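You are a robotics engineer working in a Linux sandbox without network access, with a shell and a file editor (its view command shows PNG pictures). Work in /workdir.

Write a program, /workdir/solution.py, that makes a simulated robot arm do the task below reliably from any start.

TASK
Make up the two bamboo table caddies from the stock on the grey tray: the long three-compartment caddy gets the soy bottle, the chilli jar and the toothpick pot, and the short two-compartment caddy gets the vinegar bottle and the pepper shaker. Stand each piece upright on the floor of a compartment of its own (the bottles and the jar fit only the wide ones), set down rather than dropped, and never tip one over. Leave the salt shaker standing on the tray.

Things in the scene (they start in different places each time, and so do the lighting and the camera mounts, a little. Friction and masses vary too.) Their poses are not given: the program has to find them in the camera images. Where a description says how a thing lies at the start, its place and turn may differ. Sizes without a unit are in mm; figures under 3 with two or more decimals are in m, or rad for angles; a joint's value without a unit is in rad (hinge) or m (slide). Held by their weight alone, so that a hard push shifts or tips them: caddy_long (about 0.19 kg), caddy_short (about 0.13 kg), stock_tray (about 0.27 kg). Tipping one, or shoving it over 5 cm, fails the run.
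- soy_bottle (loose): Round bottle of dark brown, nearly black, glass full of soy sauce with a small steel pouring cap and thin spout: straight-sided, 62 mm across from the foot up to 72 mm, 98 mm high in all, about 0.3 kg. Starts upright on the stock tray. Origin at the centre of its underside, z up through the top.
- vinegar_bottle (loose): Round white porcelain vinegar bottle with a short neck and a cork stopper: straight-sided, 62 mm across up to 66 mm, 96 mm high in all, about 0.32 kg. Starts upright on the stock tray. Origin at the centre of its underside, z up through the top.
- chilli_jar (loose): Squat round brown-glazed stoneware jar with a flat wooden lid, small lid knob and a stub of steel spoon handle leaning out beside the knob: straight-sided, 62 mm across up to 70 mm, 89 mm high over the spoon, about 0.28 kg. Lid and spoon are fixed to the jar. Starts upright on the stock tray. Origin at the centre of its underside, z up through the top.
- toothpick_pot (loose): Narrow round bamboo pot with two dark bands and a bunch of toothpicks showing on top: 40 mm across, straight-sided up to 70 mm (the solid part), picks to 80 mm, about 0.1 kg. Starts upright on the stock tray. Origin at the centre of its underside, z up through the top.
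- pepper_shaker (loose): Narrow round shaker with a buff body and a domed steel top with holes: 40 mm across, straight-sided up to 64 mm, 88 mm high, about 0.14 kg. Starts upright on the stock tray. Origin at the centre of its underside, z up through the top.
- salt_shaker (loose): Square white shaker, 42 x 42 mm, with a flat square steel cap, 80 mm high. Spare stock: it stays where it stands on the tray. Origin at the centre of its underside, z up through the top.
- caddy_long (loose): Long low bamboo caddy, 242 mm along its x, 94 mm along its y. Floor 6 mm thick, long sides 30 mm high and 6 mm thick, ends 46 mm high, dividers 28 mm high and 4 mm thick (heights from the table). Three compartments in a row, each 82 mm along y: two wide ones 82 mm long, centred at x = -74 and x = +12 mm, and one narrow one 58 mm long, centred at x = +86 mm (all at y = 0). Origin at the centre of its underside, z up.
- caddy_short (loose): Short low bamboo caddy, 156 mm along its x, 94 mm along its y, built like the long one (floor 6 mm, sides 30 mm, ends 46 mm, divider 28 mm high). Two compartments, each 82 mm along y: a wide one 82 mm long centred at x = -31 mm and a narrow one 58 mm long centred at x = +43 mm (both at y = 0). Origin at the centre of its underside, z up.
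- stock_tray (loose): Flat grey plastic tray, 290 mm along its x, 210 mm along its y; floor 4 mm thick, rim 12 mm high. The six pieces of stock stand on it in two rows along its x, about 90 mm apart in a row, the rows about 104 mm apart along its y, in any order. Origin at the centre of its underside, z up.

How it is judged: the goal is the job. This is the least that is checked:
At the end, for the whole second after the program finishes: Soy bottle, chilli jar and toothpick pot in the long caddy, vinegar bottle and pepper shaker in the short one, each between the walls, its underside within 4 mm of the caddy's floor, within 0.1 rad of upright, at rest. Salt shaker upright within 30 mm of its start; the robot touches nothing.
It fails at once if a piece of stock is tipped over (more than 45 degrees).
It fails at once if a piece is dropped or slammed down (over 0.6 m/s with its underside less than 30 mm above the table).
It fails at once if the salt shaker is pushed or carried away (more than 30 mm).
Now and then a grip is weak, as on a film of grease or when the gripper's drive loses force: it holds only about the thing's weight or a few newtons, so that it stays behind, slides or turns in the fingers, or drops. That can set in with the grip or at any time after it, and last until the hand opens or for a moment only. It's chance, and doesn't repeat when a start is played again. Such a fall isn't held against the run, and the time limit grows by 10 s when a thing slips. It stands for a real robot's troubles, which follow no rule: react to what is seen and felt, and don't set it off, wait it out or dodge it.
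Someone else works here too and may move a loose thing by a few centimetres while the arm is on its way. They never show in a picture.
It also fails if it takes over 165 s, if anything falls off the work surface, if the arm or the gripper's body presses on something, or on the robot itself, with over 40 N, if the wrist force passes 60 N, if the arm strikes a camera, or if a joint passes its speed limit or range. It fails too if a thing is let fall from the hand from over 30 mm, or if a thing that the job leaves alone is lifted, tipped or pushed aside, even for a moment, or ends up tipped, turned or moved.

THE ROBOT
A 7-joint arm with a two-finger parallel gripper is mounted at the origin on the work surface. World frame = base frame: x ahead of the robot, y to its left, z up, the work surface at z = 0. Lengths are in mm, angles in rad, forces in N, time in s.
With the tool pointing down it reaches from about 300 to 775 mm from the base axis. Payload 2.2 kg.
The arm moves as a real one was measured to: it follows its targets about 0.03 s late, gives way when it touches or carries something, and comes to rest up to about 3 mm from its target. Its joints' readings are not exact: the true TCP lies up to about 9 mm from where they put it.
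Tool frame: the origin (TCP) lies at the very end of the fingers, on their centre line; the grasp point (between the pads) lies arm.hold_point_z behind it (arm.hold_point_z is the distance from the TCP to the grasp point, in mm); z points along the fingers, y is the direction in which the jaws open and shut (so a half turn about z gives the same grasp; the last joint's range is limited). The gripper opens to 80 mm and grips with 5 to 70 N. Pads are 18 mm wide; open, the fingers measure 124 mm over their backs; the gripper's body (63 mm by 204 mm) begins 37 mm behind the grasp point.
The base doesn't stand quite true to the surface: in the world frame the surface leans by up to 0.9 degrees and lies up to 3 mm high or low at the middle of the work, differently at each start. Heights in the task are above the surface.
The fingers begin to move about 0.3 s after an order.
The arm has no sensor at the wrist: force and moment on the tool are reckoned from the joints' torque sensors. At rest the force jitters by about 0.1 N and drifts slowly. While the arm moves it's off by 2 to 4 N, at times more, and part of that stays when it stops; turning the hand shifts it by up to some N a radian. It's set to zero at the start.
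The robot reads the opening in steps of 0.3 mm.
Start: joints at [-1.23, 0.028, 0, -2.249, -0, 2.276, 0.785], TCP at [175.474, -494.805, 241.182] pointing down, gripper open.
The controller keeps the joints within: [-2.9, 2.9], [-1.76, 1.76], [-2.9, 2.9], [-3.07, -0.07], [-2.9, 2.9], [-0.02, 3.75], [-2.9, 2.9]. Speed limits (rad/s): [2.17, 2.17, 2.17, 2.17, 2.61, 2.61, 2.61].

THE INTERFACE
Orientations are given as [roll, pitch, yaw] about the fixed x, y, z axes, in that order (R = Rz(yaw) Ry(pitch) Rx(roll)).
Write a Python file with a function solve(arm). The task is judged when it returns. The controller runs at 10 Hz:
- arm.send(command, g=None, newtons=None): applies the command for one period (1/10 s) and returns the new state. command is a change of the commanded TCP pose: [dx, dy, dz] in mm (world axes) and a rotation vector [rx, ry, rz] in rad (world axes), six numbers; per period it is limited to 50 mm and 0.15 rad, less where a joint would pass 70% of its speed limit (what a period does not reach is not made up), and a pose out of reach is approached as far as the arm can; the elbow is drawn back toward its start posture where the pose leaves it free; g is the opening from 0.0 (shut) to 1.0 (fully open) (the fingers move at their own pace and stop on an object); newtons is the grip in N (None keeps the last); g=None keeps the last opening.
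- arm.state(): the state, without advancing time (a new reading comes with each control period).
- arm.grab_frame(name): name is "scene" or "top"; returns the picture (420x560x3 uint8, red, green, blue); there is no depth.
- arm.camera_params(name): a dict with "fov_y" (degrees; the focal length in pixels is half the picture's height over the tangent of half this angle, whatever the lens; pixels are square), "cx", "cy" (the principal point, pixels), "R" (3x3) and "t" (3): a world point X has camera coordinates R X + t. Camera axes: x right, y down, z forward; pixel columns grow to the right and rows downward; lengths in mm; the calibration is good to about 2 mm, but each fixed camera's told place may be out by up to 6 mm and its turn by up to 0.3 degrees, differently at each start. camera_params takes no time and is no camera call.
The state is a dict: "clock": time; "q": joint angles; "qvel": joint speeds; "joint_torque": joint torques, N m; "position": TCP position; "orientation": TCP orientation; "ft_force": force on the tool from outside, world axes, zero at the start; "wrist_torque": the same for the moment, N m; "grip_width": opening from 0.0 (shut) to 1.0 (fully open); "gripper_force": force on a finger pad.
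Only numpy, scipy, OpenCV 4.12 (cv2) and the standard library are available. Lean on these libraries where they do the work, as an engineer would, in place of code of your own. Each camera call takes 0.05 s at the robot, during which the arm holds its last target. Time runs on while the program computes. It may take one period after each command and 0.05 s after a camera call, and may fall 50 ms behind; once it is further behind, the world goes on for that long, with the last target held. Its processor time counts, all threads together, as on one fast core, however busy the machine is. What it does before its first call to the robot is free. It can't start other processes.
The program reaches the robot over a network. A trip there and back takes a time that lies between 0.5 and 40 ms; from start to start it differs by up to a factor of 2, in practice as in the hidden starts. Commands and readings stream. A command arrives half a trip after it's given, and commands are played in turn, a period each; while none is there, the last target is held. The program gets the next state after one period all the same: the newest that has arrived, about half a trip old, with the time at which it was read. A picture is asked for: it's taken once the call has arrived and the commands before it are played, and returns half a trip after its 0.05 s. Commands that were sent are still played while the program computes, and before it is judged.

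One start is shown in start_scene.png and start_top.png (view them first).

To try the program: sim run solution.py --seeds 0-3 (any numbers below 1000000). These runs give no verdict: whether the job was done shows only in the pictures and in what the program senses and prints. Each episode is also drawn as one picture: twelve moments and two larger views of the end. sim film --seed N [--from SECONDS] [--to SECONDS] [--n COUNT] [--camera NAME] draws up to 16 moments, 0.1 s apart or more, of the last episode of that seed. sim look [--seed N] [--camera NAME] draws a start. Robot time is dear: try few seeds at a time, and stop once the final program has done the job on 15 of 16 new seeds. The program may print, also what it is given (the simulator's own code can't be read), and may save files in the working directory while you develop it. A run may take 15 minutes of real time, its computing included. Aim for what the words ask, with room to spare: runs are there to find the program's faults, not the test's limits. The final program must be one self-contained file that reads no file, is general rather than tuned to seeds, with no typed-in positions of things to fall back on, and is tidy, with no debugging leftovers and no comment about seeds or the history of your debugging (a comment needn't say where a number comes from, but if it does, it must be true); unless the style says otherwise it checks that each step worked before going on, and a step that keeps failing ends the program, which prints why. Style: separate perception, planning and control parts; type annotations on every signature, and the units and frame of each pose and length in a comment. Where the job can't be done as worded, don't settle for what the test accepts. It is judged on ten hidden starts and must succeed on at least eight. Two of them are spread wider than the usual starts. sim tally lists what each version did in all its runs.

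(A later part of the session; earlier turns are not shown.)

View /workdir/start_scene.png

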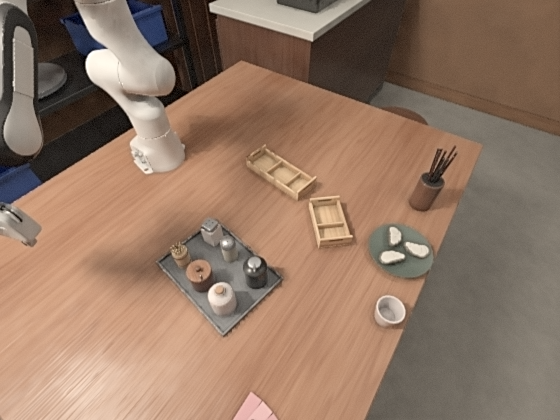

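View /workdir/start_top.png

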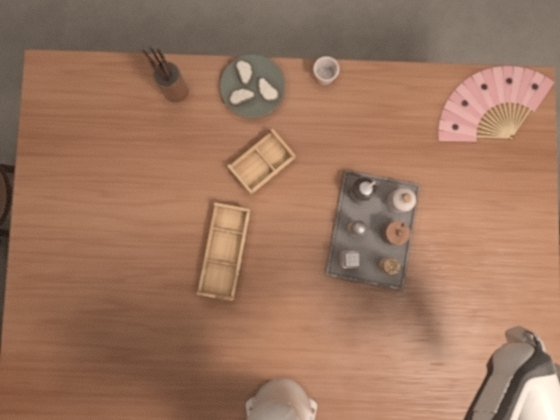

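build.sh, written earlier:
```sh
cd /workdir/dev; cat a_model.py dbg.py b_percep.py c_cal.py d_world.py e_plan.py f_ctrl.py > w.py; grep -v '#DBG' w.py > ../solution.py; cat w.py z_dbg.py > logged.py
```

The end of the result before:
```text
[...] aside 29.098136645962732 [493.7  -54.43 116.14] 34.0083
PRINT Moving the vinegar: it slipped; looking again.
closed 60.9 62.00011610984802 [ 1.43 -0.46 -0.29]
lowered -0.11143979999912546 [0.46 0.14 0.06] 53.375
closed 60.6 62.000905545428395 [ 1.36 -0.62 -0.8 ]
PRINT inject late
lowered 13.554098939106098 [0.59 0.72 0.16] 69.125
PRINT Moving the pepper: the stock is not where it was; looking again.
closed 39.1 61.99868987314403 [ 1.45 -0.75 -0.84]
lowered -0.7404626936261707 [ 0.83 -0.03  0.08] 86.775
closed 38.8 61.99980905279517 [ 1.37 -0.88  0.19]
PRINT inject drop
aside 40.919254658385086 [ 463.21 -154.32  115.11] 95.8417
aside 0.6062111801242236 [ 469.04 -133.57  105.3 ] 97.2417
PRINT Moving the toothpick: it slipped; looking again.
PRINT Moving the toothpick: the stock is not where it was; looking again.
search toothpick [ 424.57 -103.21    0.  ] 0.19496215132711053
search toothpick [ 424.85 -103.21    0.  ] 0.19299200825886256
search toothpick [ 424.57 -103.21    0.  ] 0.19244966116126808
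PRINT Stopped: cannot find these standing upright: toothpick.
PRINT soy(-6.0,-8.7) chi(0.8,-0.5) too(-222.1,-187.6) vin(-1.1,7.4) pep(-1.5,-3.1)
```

```bash
cd /workdir; python3 - <<'E'
import cv2,numpy as np
cv2.imwrite('pics/z.png',np.vstack([cv2.imread(f'pics/film_{k}.png')[675:] for k in('116_24','117_38')]))
E
grep -B9 "PRINT Moving the pepper" data/run38.txt | cut -c1-100;  sim film --seed 38 --from 95.6 --to 96.7 --n 12
```

View /workdir/pics/z.png

```text
   upd tray [ 0.78 -0.39  0.  ] 0.49 [0.6  0.93]
   upd long [-0.78 -0.78  0.  ] 0.43 [0.96 0.79]
   upd short [0.   0.39 0.  ] 0.5 [1.  0.8]
   upd toothpick [0. 0. 0.] 0.55 [1. 1.]
   upd pepper [0. 0. 0.] 0.41 [0.   0.92]
   upd salt [-0.83  0.28  0.  ] 0.53 [0.16 1.  ]
   upd vinegar [0.28 0.28 0.  ] 0.64 [1. 1.]
   upd chilli [0. 0. 0.] 0.55 [1. 1.]
   upd soy [-5.28 -9.44  0.  ] 0.52 [1. 1.]
PRINT Moving the pepper: the stock is not where it was; looking again.
picture: /workdir/pics/part_1_38.png
```

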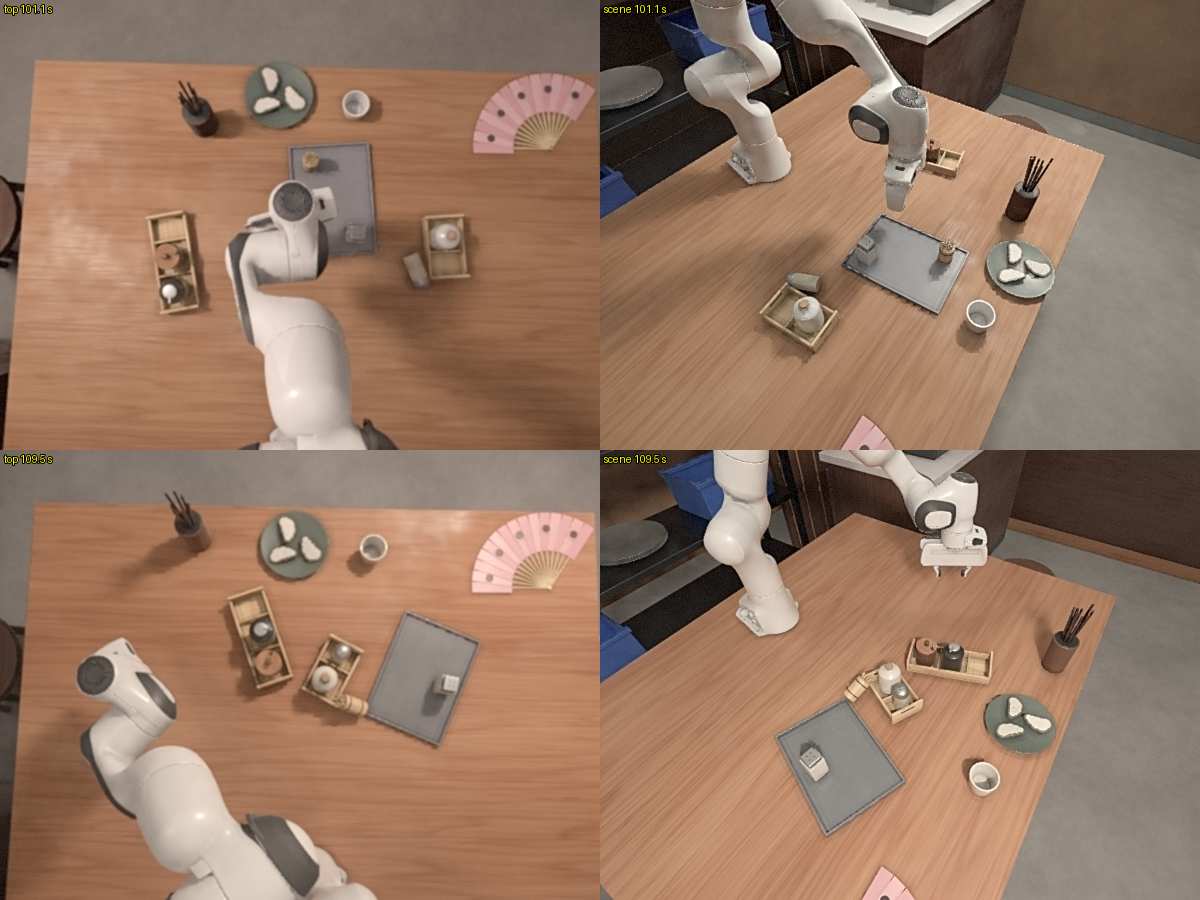

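```bash
cd /workdir; PYTHONPATH=dev python3 - <<'E'
from ed import sub
sub('dev/f_ctrl.py',('''            if not world.unsure - {"tray", "salt"}:''','''            if not world.unsure:'''),
('''        if world.unsure - {"tray", "salt"}:
''','''        world.unsure -= {"tray", "salt"}  # these are only steered round, at their last known places
        if world.unsure:
'''))
sub('dev/c_cal.py',("    SPREAD = np.array(2 * ([0.003] * 3 + [3.5] * 3) + [0.003, 0.007, 0.003, 0.005, 0.003, 0.003, 0.003]\n                      + [0.01","    SPREAD = np.array(2 * ([0.003] * 3 + [3.5] * 3)\n                      + [0.003, 0.007, 0.003, 0.005, 0.003, 0.003, 0.003] + [0.01"))
sub('dev/a_model.py',("    wall: float\n","    wall: float  # thickness; 0 where the outer edge is matched in place of the wall's middle\n"),("    radius: float\n","    radius: float  # to the corners, if square\n"))
E
bash dev/build.sh; wc -l solution.py; awk 'length>120{print FILENAME":"FNR}' solution.py; grep -nE "DBG|LOG|SHOTS|seed" solution.py; python3 - <<'E'
import ast,re
s=open('/workdir/solution.py').read();t=ast.parse(s)
for n in ast.walk(t):
    if isinstance(n,ast.FunctionDef):
        if n.returns is None or any(a.annotation is None and a.arg!='self' for a in n.args.args): print('ann',n.name)
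        if len(re.findall(r'\b'+n.name+r'\b',s))<2: print('unused',n.name)
for n in set(re.findall(r'\b[A-Z_]{4,}\b',s)):
    if s.count(n)<2: print('unused',n)
E
sed -n '/^# Control/,$p' solution.py
```

```bash
cd /workdir; sim run solution.py --seeds 1000-1007 | sed 's/peaks (forces.*limit)//'
```

```text
1340 solution.py
unused INTER_LINEAR
unused BORDER_CONSTANT
# Control
# ======================================================================================

PERIOD = 0.1  # s
FREE_SPEED, CARRY_SPEED, LIFT_SPEED, APPROACH_SPEED, TOUCH_SPEED = 380.0, 130.0, 80.0, 50.0, 18.0  # mm/s
JOINT_SPEED = 1.1  # rad/s
ACCELERATION = 600.0  # mm/s^2
GRIP_FORCE, WEAK_GRIP = 62.0, 9.0  # N on a pad
WIDTH_TOLERANCE = 4.0  # mm between a piece's width and the opening that holds it
TOUCH_FORCE, BUMP_FORCE = 5.0, 9.0  # N upward that mean contact, at touch speed and when faster


class Hand:
    """Moves the gripper through waypoints (table frame) and reads its senses."""

    def __init__(self, arm: Any, calibration: Calibration) -> None:
        self.arm, self.calibration = arm, calibration
        self.state = arm.state()
        self.sent_position = np.array(self.state["position"])  # mm, base frame, as the arm reads it
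        self.sent_rotation = Rotation.from_euler("xyz", self.state["orientation"])
        self.trim = np.zeros(3)  # mm added to each target, against sag and friction
        self.target = np.append(np.zeros(3), self.state["orientation"][2])
        self.rebase()

    @property
    def position(self) -> Array:
        """Where the TCP is; mm, table frame."""
        return self.calibration.frames(self.state["q"])[7, :3, 3]

    @property
    def opening(self) -> float:
        """mm between the pads."""
        return self.state["grip_width"] * FULL_OPENING

    def rebase(self) -> None:
        """Express the standing command by the latest calibration, so that the arm does not jump."""
        self.target[:3] = self.sent_position - self.trim + self.position - self.state["position"]

    def step(self, target: Array, opening: float | None = None) -> None:
        """Command a waypoint, and perhaps an opening (mm), for one period."""
        tool = self.calibration.frames(self.state["q"])[7]
        position = target[:3] + self.trim + self.state["position"] - tool[:3, 3]
        misreading = Rotation.from_euler("xyz", self.state["orientation"]) * Rotation.from_matrix(tool[:3, :3].T)
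        outward = Rotation.from_rotvec(at_height(-lean(target[:2]) * turn(bearing(target))[:, 1], 0))
        rotation = misreading * outward * Rotation.from_euler("xyz", (np.pi, 0, target[3]))
        change = np.append(position - self.sent_position, (rotation * self.sent_rotation.inv()).as_rotvec())
        self.state = self.arm.send(change, None if opening is None else opening / FULL_OPENING, GRIP_FORCE)
        self.target, self.sent_position, self.sent_rotation = np.array(target), position, rotation

    def wait(self, periods: int) -> None:
        """Hold the target."""
        for _ in range(periods):
            self.step(self.target)

    def move(self, waypoints: Array, speed: float, stop: Callable[[], bool] | None = None) -> bool:
        """Follow waypoints at up to speed (mm/s); returns False if stop() cut the move short."""
        route = np.vstack([self.target, waypoints])
        angles = [np.append(rough_joints(waypoint), waypoint[3]) for waypoint in route]
        turns = np.abs(np.diff(angles, axis=0)).max(axis=1)
        legs = np.maximum(length(np.diff(route[:, :3], axis=0)), turns * speed / JOINT_SPEED)
        stations = np.append(0, np.cumsum(legs + 1e-6))
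        ramp = min(speed / ACCELERATION, np.sqrt(stations[-1] / ACCELERATION))
        cruise = max(stations[-1] / speed, ramp)
        pace = np.convolve(*(np.ones(int(np.ceil(time / PERIOD))) for time in (ramp, cruise)))
        for station in stations[-1] * np.cumsum(pace) / pace.sum():
            self.step(np.array([np.interp(station, stations, column) for column in route.T]))
            if stop is not None and stop():
                return False
        return True

    def settle(self) -> None:
        """Let the arm come to rest, and trim away what it misses its target by."""
        self.wait(2)
        reached = Rotation.from_euler("xyz", self.state["orientation"])
        if (reached * self.sent_rotation.inv()).magnitude() > 0.03:  # the controller cut a turn short
            self.sent_rotation = reached
            self.wait(3)
        for _ in range(3):
            miss = self.target[:3] - self.position
            if length(miss) < 0.9:
                return
            self.trim += np.clip(0.8 * miss, -5, 5)
            self.wait(2)

    def descend(self, z: float, speed: float, force: float, stop: Callable[[], bool] | None = None) -> bool:
        """Go straight down to z (mm); returns False if pushed back by force (N), or on stop()."""
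        rest = self.state["ft_force"][2]

        def steer_and_feel() -> bool:
            self.trim[:2] += 0.2 * (self.target[:2] - self.position[:2])
            return self.state["ft_force"][2] - rest > force or (stop is not None and stop())

        if self.move(raised(self.target, z), speed, steer_and_feel):
            return True
        self.step(raised(self.target, self.position[2]))
        return False

    def set_down(self, z: float, stop: Callable[[], bool]) -> None:
        """Descend until the load is felt to stand, expected with the TCP at z (mm), or until stop()."""
        if self.descend(z + 16, APPROACH_SPEED, BUMP_FORCE, stop):
            self.descend(z - 6, TOUCH_SPEED, TOUCH_FORCE, stop)

    def open(self, opening: float) -> None:
        """Bring the fingers to this opening (mm)."""
        for _ in range(25):
            if abs(self.opening - opening) < 2.5:
                return
            self.step(self.target, opening)
        raise GiveUp("the fingers do not open")

    def close(self) -> None:
        """Close the fingers until they stop."""
        self.step(self.target, 0.0)
        self.wait(4)
        for _ in range(12):
            before = self.opening
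            self.wait(1)
            if abs(self.opening - before) < 0.5:
                return

    def spans(self, name: str) -> bool:
        """Whether the pads are as far apart as the body of this piece is wide."""
        return abs(self.opening - 2 * PIECES[name].radius) < WIDTH_TOLERANCE

    def holds(self, name: str) -> bool:
        """Whether the pads press firmly on the body of this piece."""
        return self.spans(name) and self.state["gripper_force"] > WEAK_GRIP

    def pictures(self) -> list[Array]:
        """A picture from each camera."""
        return [self.arm.grab_frame(name) for name in CAMERA_NAMES]


# ======================================================================================
# The job
# ======================================================================================

TRIES = 5  # at moving any one piece


class Job:
    """Joins perception, planning and control."""

    def __init__(self, arm: Any) -> None:
        told = [arm.camera_params(name) for name in CAMERA_NAMES]
        self.calibration = Calibration([
            Camera(np.array(lens["R"]), -np.array(lens["R"]).T @ lens["t"],
                   PICTURE_SHAPE[0] / 2 / np.tan(np.radians(lens["fov_y"]) / 2),
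                   np.array([lens["cx"], lens["cy"]])) for lens in told])
        self.hand = Hand(arm, self.calibration)
        self.world = self.calibrate()
        self.tries = dict.fromkeys(ORDERS, 0)

    @property
    def scene(self) -> Camera:
        """The camera that looks from the side."""
        return self.calibration.cameras[1]

    def as_views(self, pictures: list[Array], joints: Array) -> list[View]:
        """Pictures taken at these joint readings, under the latest calibration."""
        frames = self.calibration.frames(joints)
        return [View(picture, camera, frames) for picture, camera in zip(pictures, self.calibration.cameras)]

    def look(self, held: str | None = None) -> list[View]:
        """Fresh views, in which a held piece counts as part of the robot."""
        views = self.as_views(self.hand.pictures(), self.hand.state["q"])
        if held is not None:
            x, y, z = self.hand.position
            body = np.vstack(piece_parts(held, np.array([x, y, 0]), z - PIECES[held].grip_height))
            for view in views:
                blank_out(view.clear, view.camera.project(body))
        return views

    def calibrate(self) -> World:
        """Touch the table under both cameras, fit the calibration, and find everything by it."""
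        hand, calibration = self.hand, self.calibration
        first = hand.pictures(), hand.state["q"]
        views = self.as_views(*first)
        boxes = find_boxes(views[0])
        clutter = find_clutter(views[0], boxes)
        calibration.tie(views, boxes)

        def note_hand() -> None:
            hand.wait(3)
            calibration.note_hand(self.look(), hand.state["q"],
                                  pads_in_plain_view(hand.target, boxes["tray"], self.scene))

        for spot in plan_touches(boxes, clutter, *calibration.cameras):
            self.travel(spot)
            note_hand()
            if not hand.descend(26, 150, 2 * BUMP_FORCE):
                raise GiveUp("something is in the way over the bare table")
            hand.wait(2)
            if hand.descend(-25, TOUCH_SPEED, TOUCH_FORCE):
                raise GiveUp("the fingers do not find the table")
            calibration.touches.append(hand.state["q"])
            hand.move(raised(hand.target, hand.target[2] + 25), FREE_SPEED)
            note_hand()
            calibration.solve()
            hand.rebase()
        if not calibration.marks:
            raise GiveUp("the cameras do not see the hand")
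        return World(self.as_views(*first), boxes, clutter)

    def travel(self, waypoint: Array) -> None:
        """Take the empty hand up, and round the base to a waypoint."""
        hand = self.hand
        if hand.target[2] < CARRY_HEIGHT:
            hand.move(raised(hand.target, HOVER_HEIGHT), 2 * LIFT_SPEED)
        route = np.linspace(hand.target, waypoint, 20)[1:]
        route[:-1, :2] *= np.maximum(1, REACH[0] / length(route[:-1, :2]))[:, None]
        hand.move(route, FREE_SPEED)

    def survey(self) -> None:
        """Stand clear of the things that are in doubt and find them again."""
        world = self.world
        for attempt, share in enumerate((1.3, 1.7, 1.7)):
            if not world.unsure:
                return
            candidates = waypoints_around(raised(self.hand.target, HOVER_HEIGHT), (130, 220, 320, 450))
            candidates = candidates[1:] if attempt else candidates  # a new place casts other shadows
            self.travel(plan_lookout(world, world.unsure, self.calibration, candidates, share))
            self.hand.wait(2)
            views = self.look()
            world.update(views)
            for name in sorted(world.unsure & set(ORDERS)):
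                world.search(name, views)
        world.unsure -= {"tray", "salt"}  # these are only steered round, at their last known places
        if world.unsure:
            raise GiveUp(f"cannot find these standing upright: {', '.join(sorted(world.unsure))}")

    def pick(self, name: str, grasp: Grasp) -> None:
        """Check that a piece is still in place, from further off on each try, and grip it."""
        hand, world = self.hand, self.world
        over = raised(grasp.waypoint, HOVER_HEIGHT)
        candidates = waypoints_around(over, (50, 100, 160))
        lookout = plan_lookout(world, [name], self.calibration, candidates, 0.42 * self.tries[name])
        hand.step(hand.target, grasp.opening)
        self.travel(lookout)
        hand.wait(1)
        if world.update(self.look(), name) & set(PIECES) or name in world.unsure:
            raise StepFailed("the stock is not where it was")
        hand.move(over, FREE_SPEED)
        hand.open(grasp.opening)
        hand.settle()
        if not hand.descend(grasp.waypoint[2], APPROACH_SPEED, BUMP_FORCE, lambda: hand.state["gripper_force"] > 1):
            if hand.position[2] > grasp.waypoint[2] + 5:
                raise StepFailed("the fingers met something on the way down")
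            hand.step(raised(hand.target, hand.target[2] + 2))
        hand.close()
        if not hand.holds(name):
            hand.open(grasp.opening)
            raise StepFailed("the fingers did not close on its body")

    def carry(self, name: str, route: Array) -> None:
        """Lift a piece to a route and follow it, feeling all the while that it is still held."""
        hand = self.hand
        for leg, speed in ((route[0], LIFT_SPEED), (route, CARRY_SPEED)):
            if not hand.move(leg, speed, lambda: not hand.holds(name)):
                raise StepFailed("it slipped")

    def deliver(self, name: str) -> Grasp:
        """Carry a piece over its compartment, checking the caddy on the way and on arrival."""
        hand, world, caddy = self.hand, self.world, ORDERS[name]
        for _ in range(TRIES):
            place = plan_place(world, name, self.scene, hand.target[3])
            route = plan_carry(world, name, hand.target, place.waypoint)
            outside = np.flatnonzero(box_distance(caddy, world.boxes[caddy], route[:, :2]) > PIECES[name].radius + 30)
            for leg in np.split(route, outside[-1:] + 1):
                self.carry(name, leg)
                hand.wait(1)
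                if caddy in world.update(self.look(name), caddy):
                    break
            else:
                if caddy not in world.unsure:
                    return place
        raise StepFailed("its caddy cannot be made out")

    def lower(self, name: str, z: float) -> None:
        """Lower a piece until it stands, which should be with the TCP at z (mm)."""
        hand = self.hand
        hand.set_down(z, lambda: not hand.spans(name))
        if not hand.spans(name):
            raise StepFailed("it slipped")
        if hand.position[2] > z + 18:
            raise StepFailed("it came down on a wall")

    def release(self, name: str, opening: float) -> None:
        """Let go of a piece that stands, note its place, and lift the fingers clear."""
        self.hand.open(opening)
        self.world.pieces[name] = np.append(self.hand.position[:2], 0)
        self.hand.move(raised(self.hand.target, max(self.hand.target[2], HOVER_HEIGHT)), 2 * LIFT_SPEED)

    def put_aside(self, name: str, opening: float) -> None:
        """Empty the hand after a failed step: what it still holds is stood on the nearest safe place."""
        hand, world = self.hand, self.world
        slipped = not hand.holds(name)

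        def shifted() -> bool:
            return abs(hand.opening - width) > WIDTH_TOLERANCE

        for _ in range(TRIES):
            if not hand.spans(name):
                hand.close()
            width = hand.opening
            if width < WIDTH_TOLERANCE:
                break
            refuge = np.append(plan_refuge(world, name, hand.target[:2], slipped), hand.target[2:])
            if length(refuge - hand.target) > 2:
                route = plan_carry(world, name, hand.target, refuge)
                route[:, 2] += 0 if hand.spans(name) else 30  # caught by its neck, it hangs lower
                if not (hand.move(route[0], LIFT_SPEED, shifted) and hand.move(route, CARRY_SPEED, shifted)):
                    continue
            hand.set_down(world.floor(refuge[:2]) + PIECES[name].grip_height, shifted)
            if not shifted():
                break
        self.release(name, opening)

    def transfer(self, name: str, grasp: Grasp) -> None:
        """Move one piece into its compartment."""
        self.pick(name, grasp)
        del self.world.pieces[name]
        try:
            place = self.deliver(name)
            self.hand.settle()
            self.lower(name, place.waypoint[2])
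        except (StepFailed, GiveUp):
            self.put_aside(name, grasp.opening)
            raise
        self.release(name, place.opening)

    def run(self) -> None:
        """Move pieces until a clear look shows every one in its compartment."""
        world, tries = self.world, self.tries
        while True:
            if all(map(world.is_placed, ORDERS)):
                world.unsure |= {*ORDERS, *ORDERS.values()}
            self.survey()
            if all(map(world.is_placed, ORDERS)):
                return
            name, grasp = plan_pick(world, self.scene, self.hand.target[3])
            tries[name] += 1
            if tries[name] > TRIES:
                raise GiveUp(f"the {name} is not in its compartment after {TRIES} tries")
            try:
                self.transfer(name, grasp)
            except StepFailed as failure:
                print(f"Moving the {name}: {failure}; looking again.")
                world.unsure.add(name)


def solve(arm: Any) -> None:
    """Make up both caddies, or print why that could not be done."""
    cv2.setNumThreads(1)
    try:
        Job(arm).run()
    except GiveUp as reason:
        print(f"Stopped: {reason}.")
    else:
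        print("Both caddies are made up.")
```

```text
seed 1000: ran (104.64 s, 3.03 s of it while the program computed)
  : {'wrist_N': 11.12, 'joint_speed': 0.48}; upsets: ['caddy_long was moved 30 mm at 8.6 s']
  printed:
    Both caddies are made up.
seed 1001: ran (104.65 s, 3.12 s of it while the program computed)
  : {'wrist_N': 9.32, 'joint_speed': 0.5}; upsets: ['caddy_long was moved 31 mm at 2.9 s']
  printed:
    Both caddies are made up.
seed 1002: ran (120.4 s, 3.48 s of it while the program computed)
  : {'wrist_N': 12.06, 'joint_speed': 0.51}
  printed:
    Both caddies are made up.
seed 1003: ran (101.2 s, 3.75 s of it while the program computed)
  : {'wrist_N': 10.5, 'joint_speed': 0.43}; upsets: ['caddy_long was moved 34 mm at 16.1 s']
  printed:
    Both caddies are made up.
seed 1004: ran (104.62 s, 3.08 s of it while the program computed)
  : {'wrist_N': 13.3, 'joint_speed': 0.52}; upsets: ['caddy_long was moved 32 mm at 8.6 s']
  printed:
    Both caddies are made up.
seed 1005: ran (116.59 s, 3.14 s of it while the program computed)
  : {'wrist_N': 10.85, 'joint_speed': 0.52}
  printed:
    Both caddies are made up.
seed 1006: ran (105.19 s, 3.94 s of it while the program computed)
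  : {'wrist_N': 10.6, 'joint_speed': 0.44}; upsets: ['caddy_long was moved 27 mm at 16.5 s']
  printed:
    Both caddies are made up.
seed 1007: ran (118.62 s, 3.7 s of it while the program computed)
  : {'wrist_N': 13.51, 'joint_speed': 0.47}; upsets: ['caddy_long was moved 19 mm at 9.0 s']
  printed:
    Moving the pepper: it slipped; looking again.
    Both caddies are made up.
seed 1000 drawn, picture: /workdir/pics/film_125_1000.png
seed 1001 drawn, picture: /workdir/pics/film_125_1001.png
seed 1002 drawn, picture: /workdir/pics/film_125_1002.png
seed 1003 drawn, picture: /workdir/pics/film_125_1003.png
seed 1004 drawn, picture: /workdir/pics/film_125_1004.png
seed 1005 drawn, picture: /workdir/pics/film_125_1005.png
seed 1006 drawn, picture: /workdir/pics/film_125_1006.png
seed 1007 drawn, picture: /workdir/pics/film_125_1007.png
8 run
```

```bash
cd /workdir; sim run solution.py --seeds 1008-1015 | sed 's/peaks (forces.*limit)//' | grep -v drawn; python3 - <<'E'
import cv2,numpy as np,glob
for k in(0,1):
    T=[]
    for s in range(1000+8*k,1008+8*k):
        im=cv2.imread(glob.glob(f'pics/film_*_{s}.png')[0])[675:];t=np.hstack([im[90:340,90:530],cv2.resize(im[100:420,720:1080],(281,250))]);t=cv2.resize(t,None,fx=1.35,fy=1.35,interpolation=2);cv2.putText(t,str(s),(5,20),0,.7,(0,255,255),2);T.append(t)
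    cv2.imwrite(f'pics/z{k}.png',np.vstack([np.hstack(T[i*2:i*2+2]) for i in range(4)]))
E
sim tally
```

View /workdir/pics/z0.png

View /workdir/pics/z1.png

```text
seed 1008: ran (101.31 s, 3.46 s of it while the program computed)
  : {'wrist_N': 8.13, 'joint_speed': 0.46}; upsets: ['caddy_long was moved 19 mm at 9.2 s']
  printed:
    Both caddies are made up.
seed 1009: ran (101.71 s, 3.63 s of it while the program computed)
  : {'wrist_N': 9.1, 'joint_speed': 0.45}; upsets: ['caddy_long was moved 32 mm at 8.3 s']
  printed:
    Both caddies are made up.
seed 1010: ran (109.97 s, 4.92 s of it while the program computed)
  : {'wrist_N': 9.41, 'joint_speed': 0.48}
  printed:
    Both caddies are made up.
seed 1011: ran (105.59 s, 3.24 s of it while the program computed)
  : {'wrist_N': 9.91, 'joint_speed': 0.51}; upsets: ['caddy_long was moved 32 mm at 8.8 s']
  printed:
    Both caddies are made up.
seed 1012: ran (102.99 s, 2.96 s of it while the program computed)
  : {'wrist_N': 7.98, 'joint_speed': 0.48}
  printed:
    Both caddies are made up.
seed 1013: ran (101.46 s, 2.91 s of it while the program computed)
  : {'wrist_N': 9.97, 'joint_speed': 0.48}; upsets: ['caddy_long was moved 30 mm at 8.1 s']
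  printed:
    Both caddies are made up.
seed 1014: ran (99.27 s, 3.04 s of it while the program computed)
  : {'wrist_N': 9.61, 'joint_speed': 0.49}
  printed:
    Both caddies are made up.
seed 1015: ran (100.87 s, 3.42 s of it while the program computed)
  : {'wrist_N': 7.85, 'joint_speed': 0.46}; upsets: ['caddy_long was moved 29 mm at 1.8 s']
  printed:
    Both caddies are made up.
8 run
version 1, dev/capture.py: 20 runs, on seeds 0-19; peak wrist force 0 N, highest fall 0 mm, largest shift of a thing to be left alone 0 mm
version 2, dev/probe.py: 1 runs, on seeds 4; peak wrist force 16 N, highest fall 0 mm, largest shift of a thing to be left alone 0 mm
version 3, dev/calonly.py: 5 runs, on seeds 0-4; peak wrist force 14 N, highest fall 0 mm, largest shift of a thing to be left alone 0 mm
version 4, dev/logged.py: 2 runs, on seeds 2-3; peak wrist force 13 N, highest fall 0 mm, largest shift of a thing to be left alone 0 mm
version 5, dev/logged.py: 4 runs, on seeds 15-18; peak wrist force 12 N, highest fall 0 mm, largest shift of a thing to be left alone 0 mm
version 6, dev/faulty.py: 2 runs, on seeds 20-21; peak wrist force 14 N, highest fall 30 mm, largest shift of a thing to be left alone 0 mm
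version 7, dev/logged.py: 8 runs, on seeds 20-27; peak wrist force 14 N, highest fall 0 mm, largest shift of a thing to be left alone 0 mm
version 8, dev/capture.py: 70 runs, on seeds 20-89; peak wrist force 0 N, highest fall 0 mm, largest shift of a thing to be left alone 0 mm
version 9, dev/logged.py: 2 runs, on seeds 40,47; peak wrist force 11 N, highest fall 0 mm, largest shift of a thing to be left alone 0 mm
version 10, dev/leaning.py: 1 runs, on seeds 47; peak wrist force 14 N, highest fall 0 mm, largest shift of a thing to be left alone 0 mm
version 11, dev/faulty.py: 2 runs, on seeds 24,38; peak wrist force 10 N, highest fall 38 mm, largest shift of a thing to be left alone 0 mm
version 12, solution.py as it stands: 16 runs, on seeds 1000-1015; peak wrist force 14 N, highest fall 0 mm, largest shift of a thing to be left alone 0 mm
```

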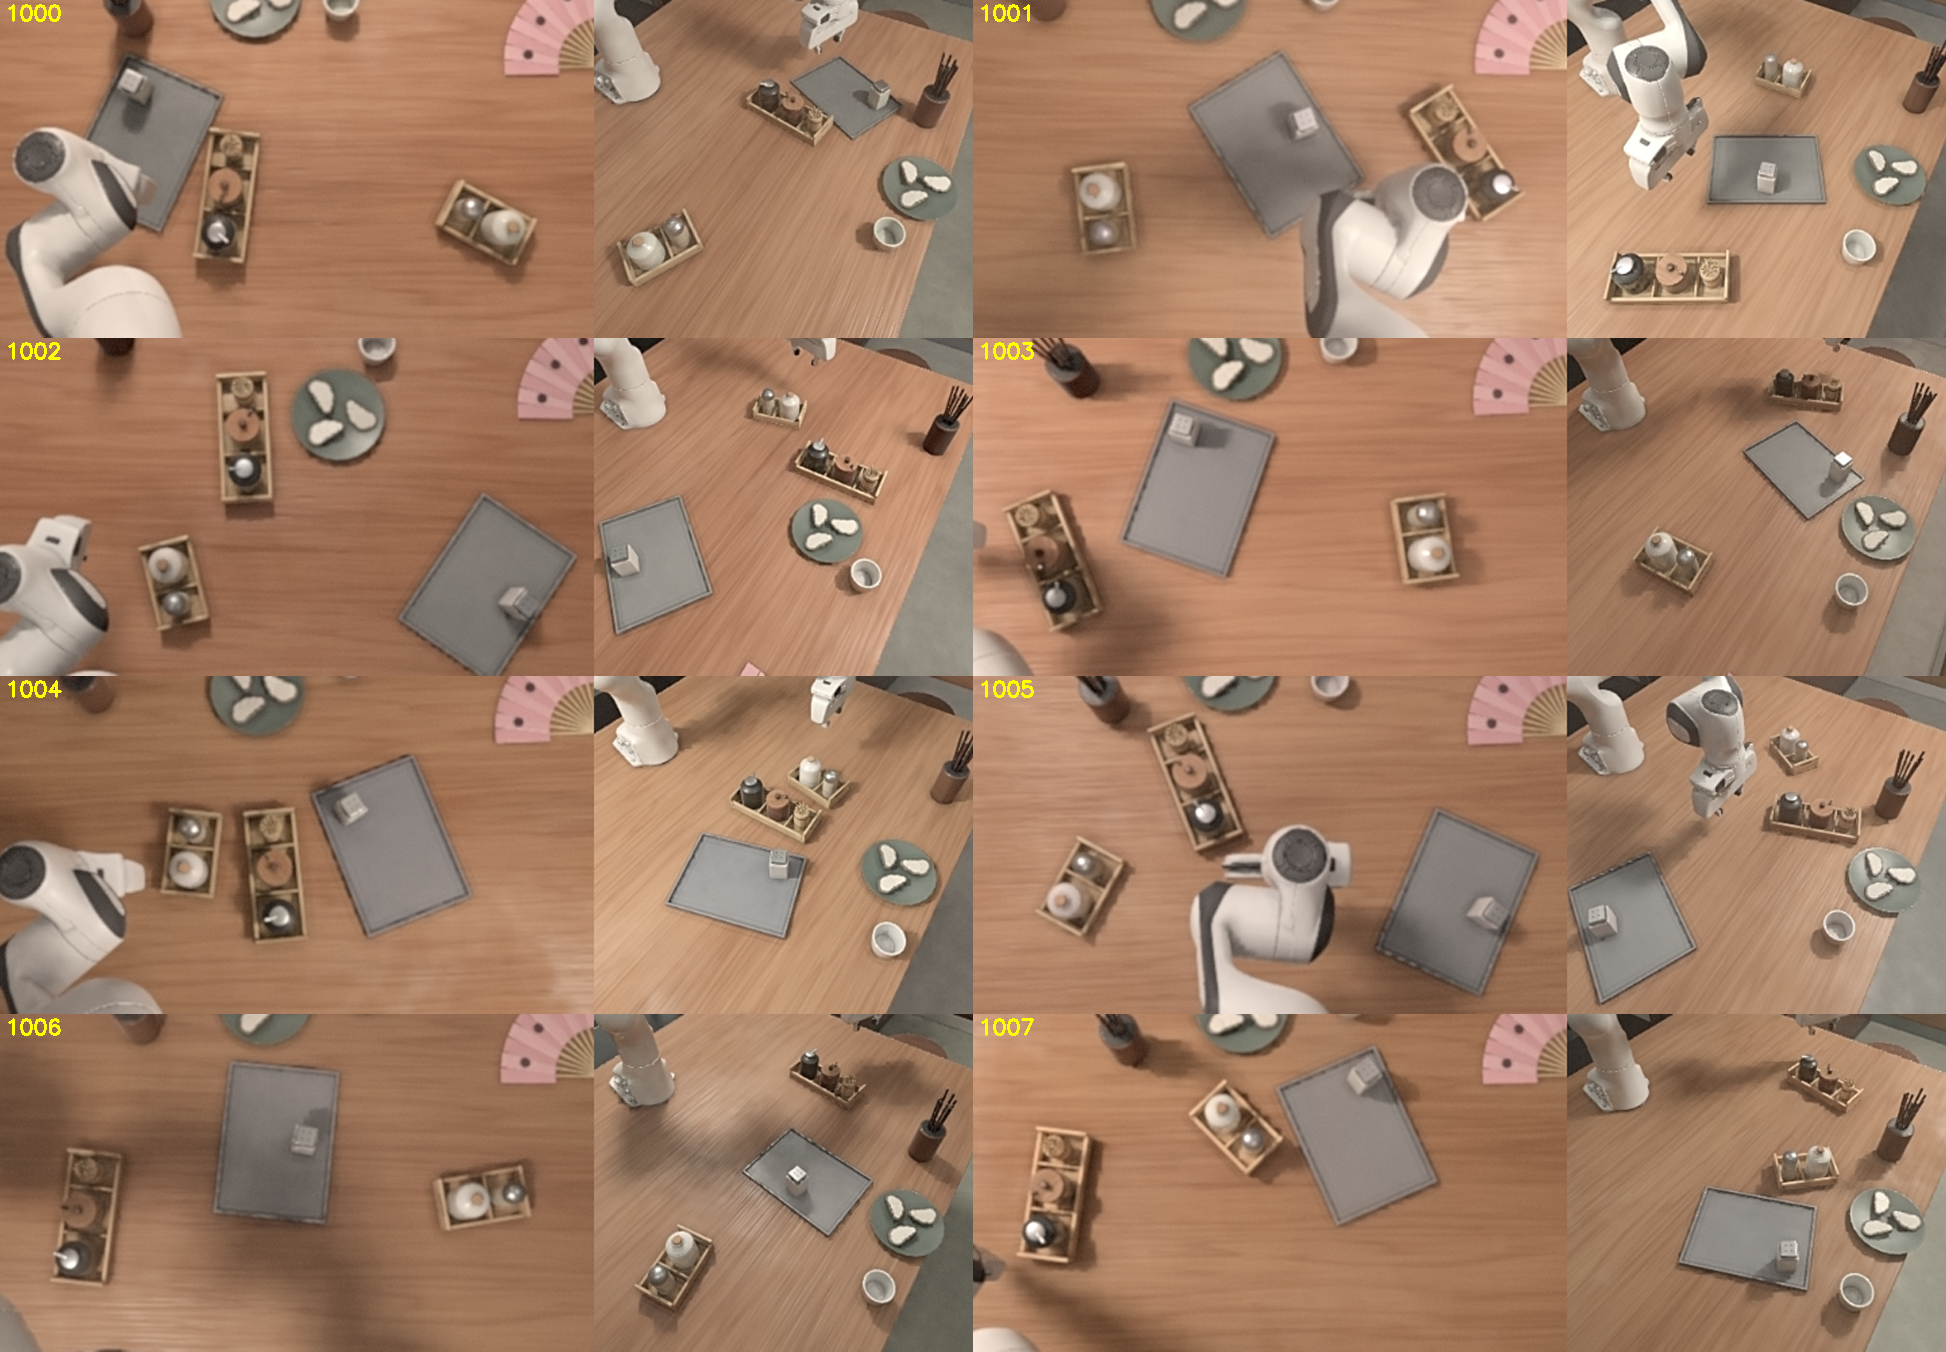

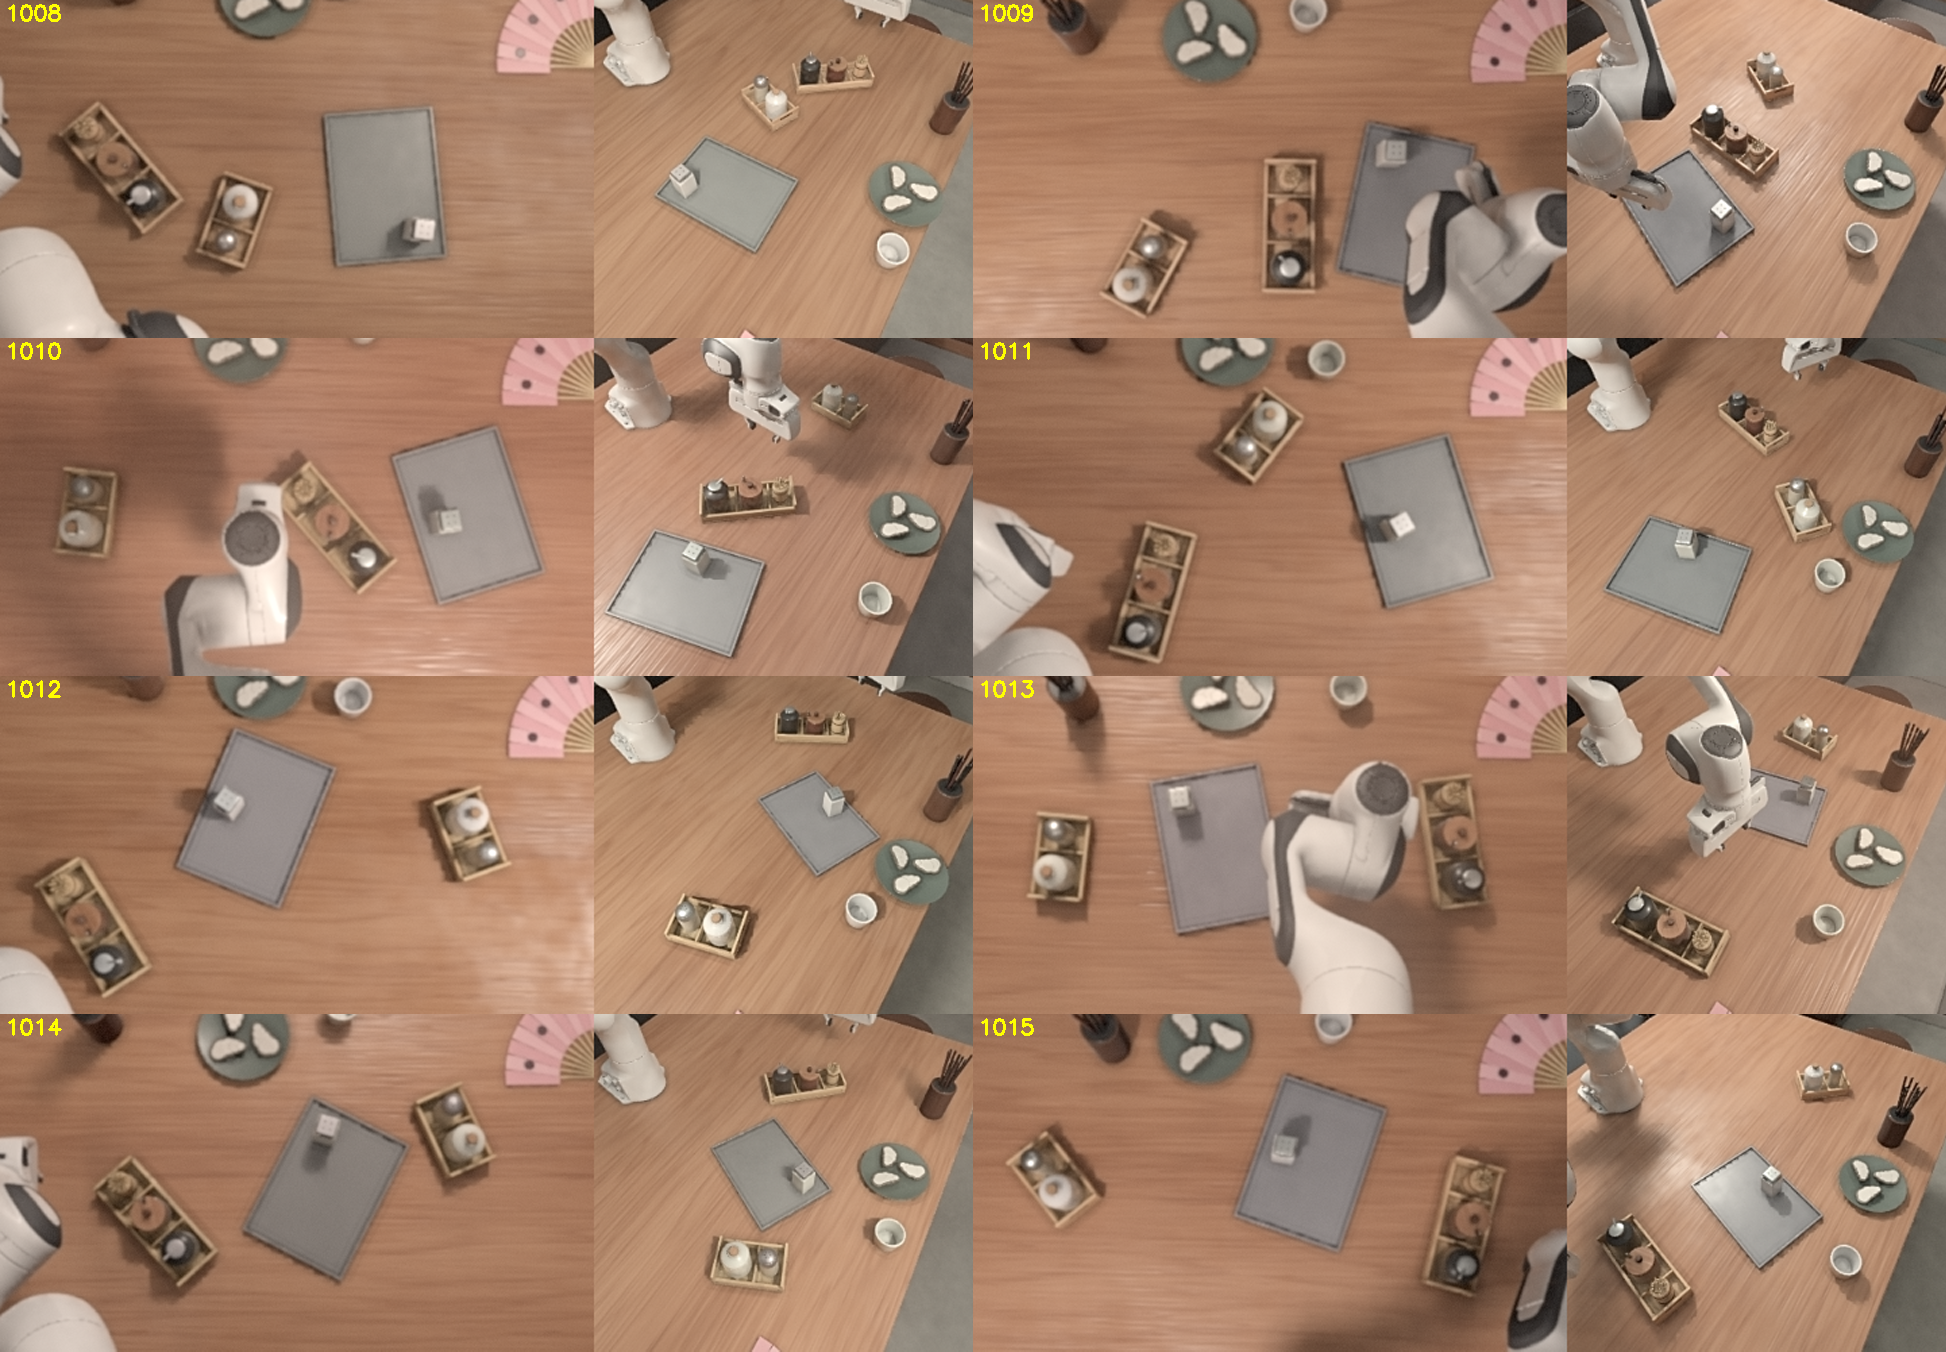

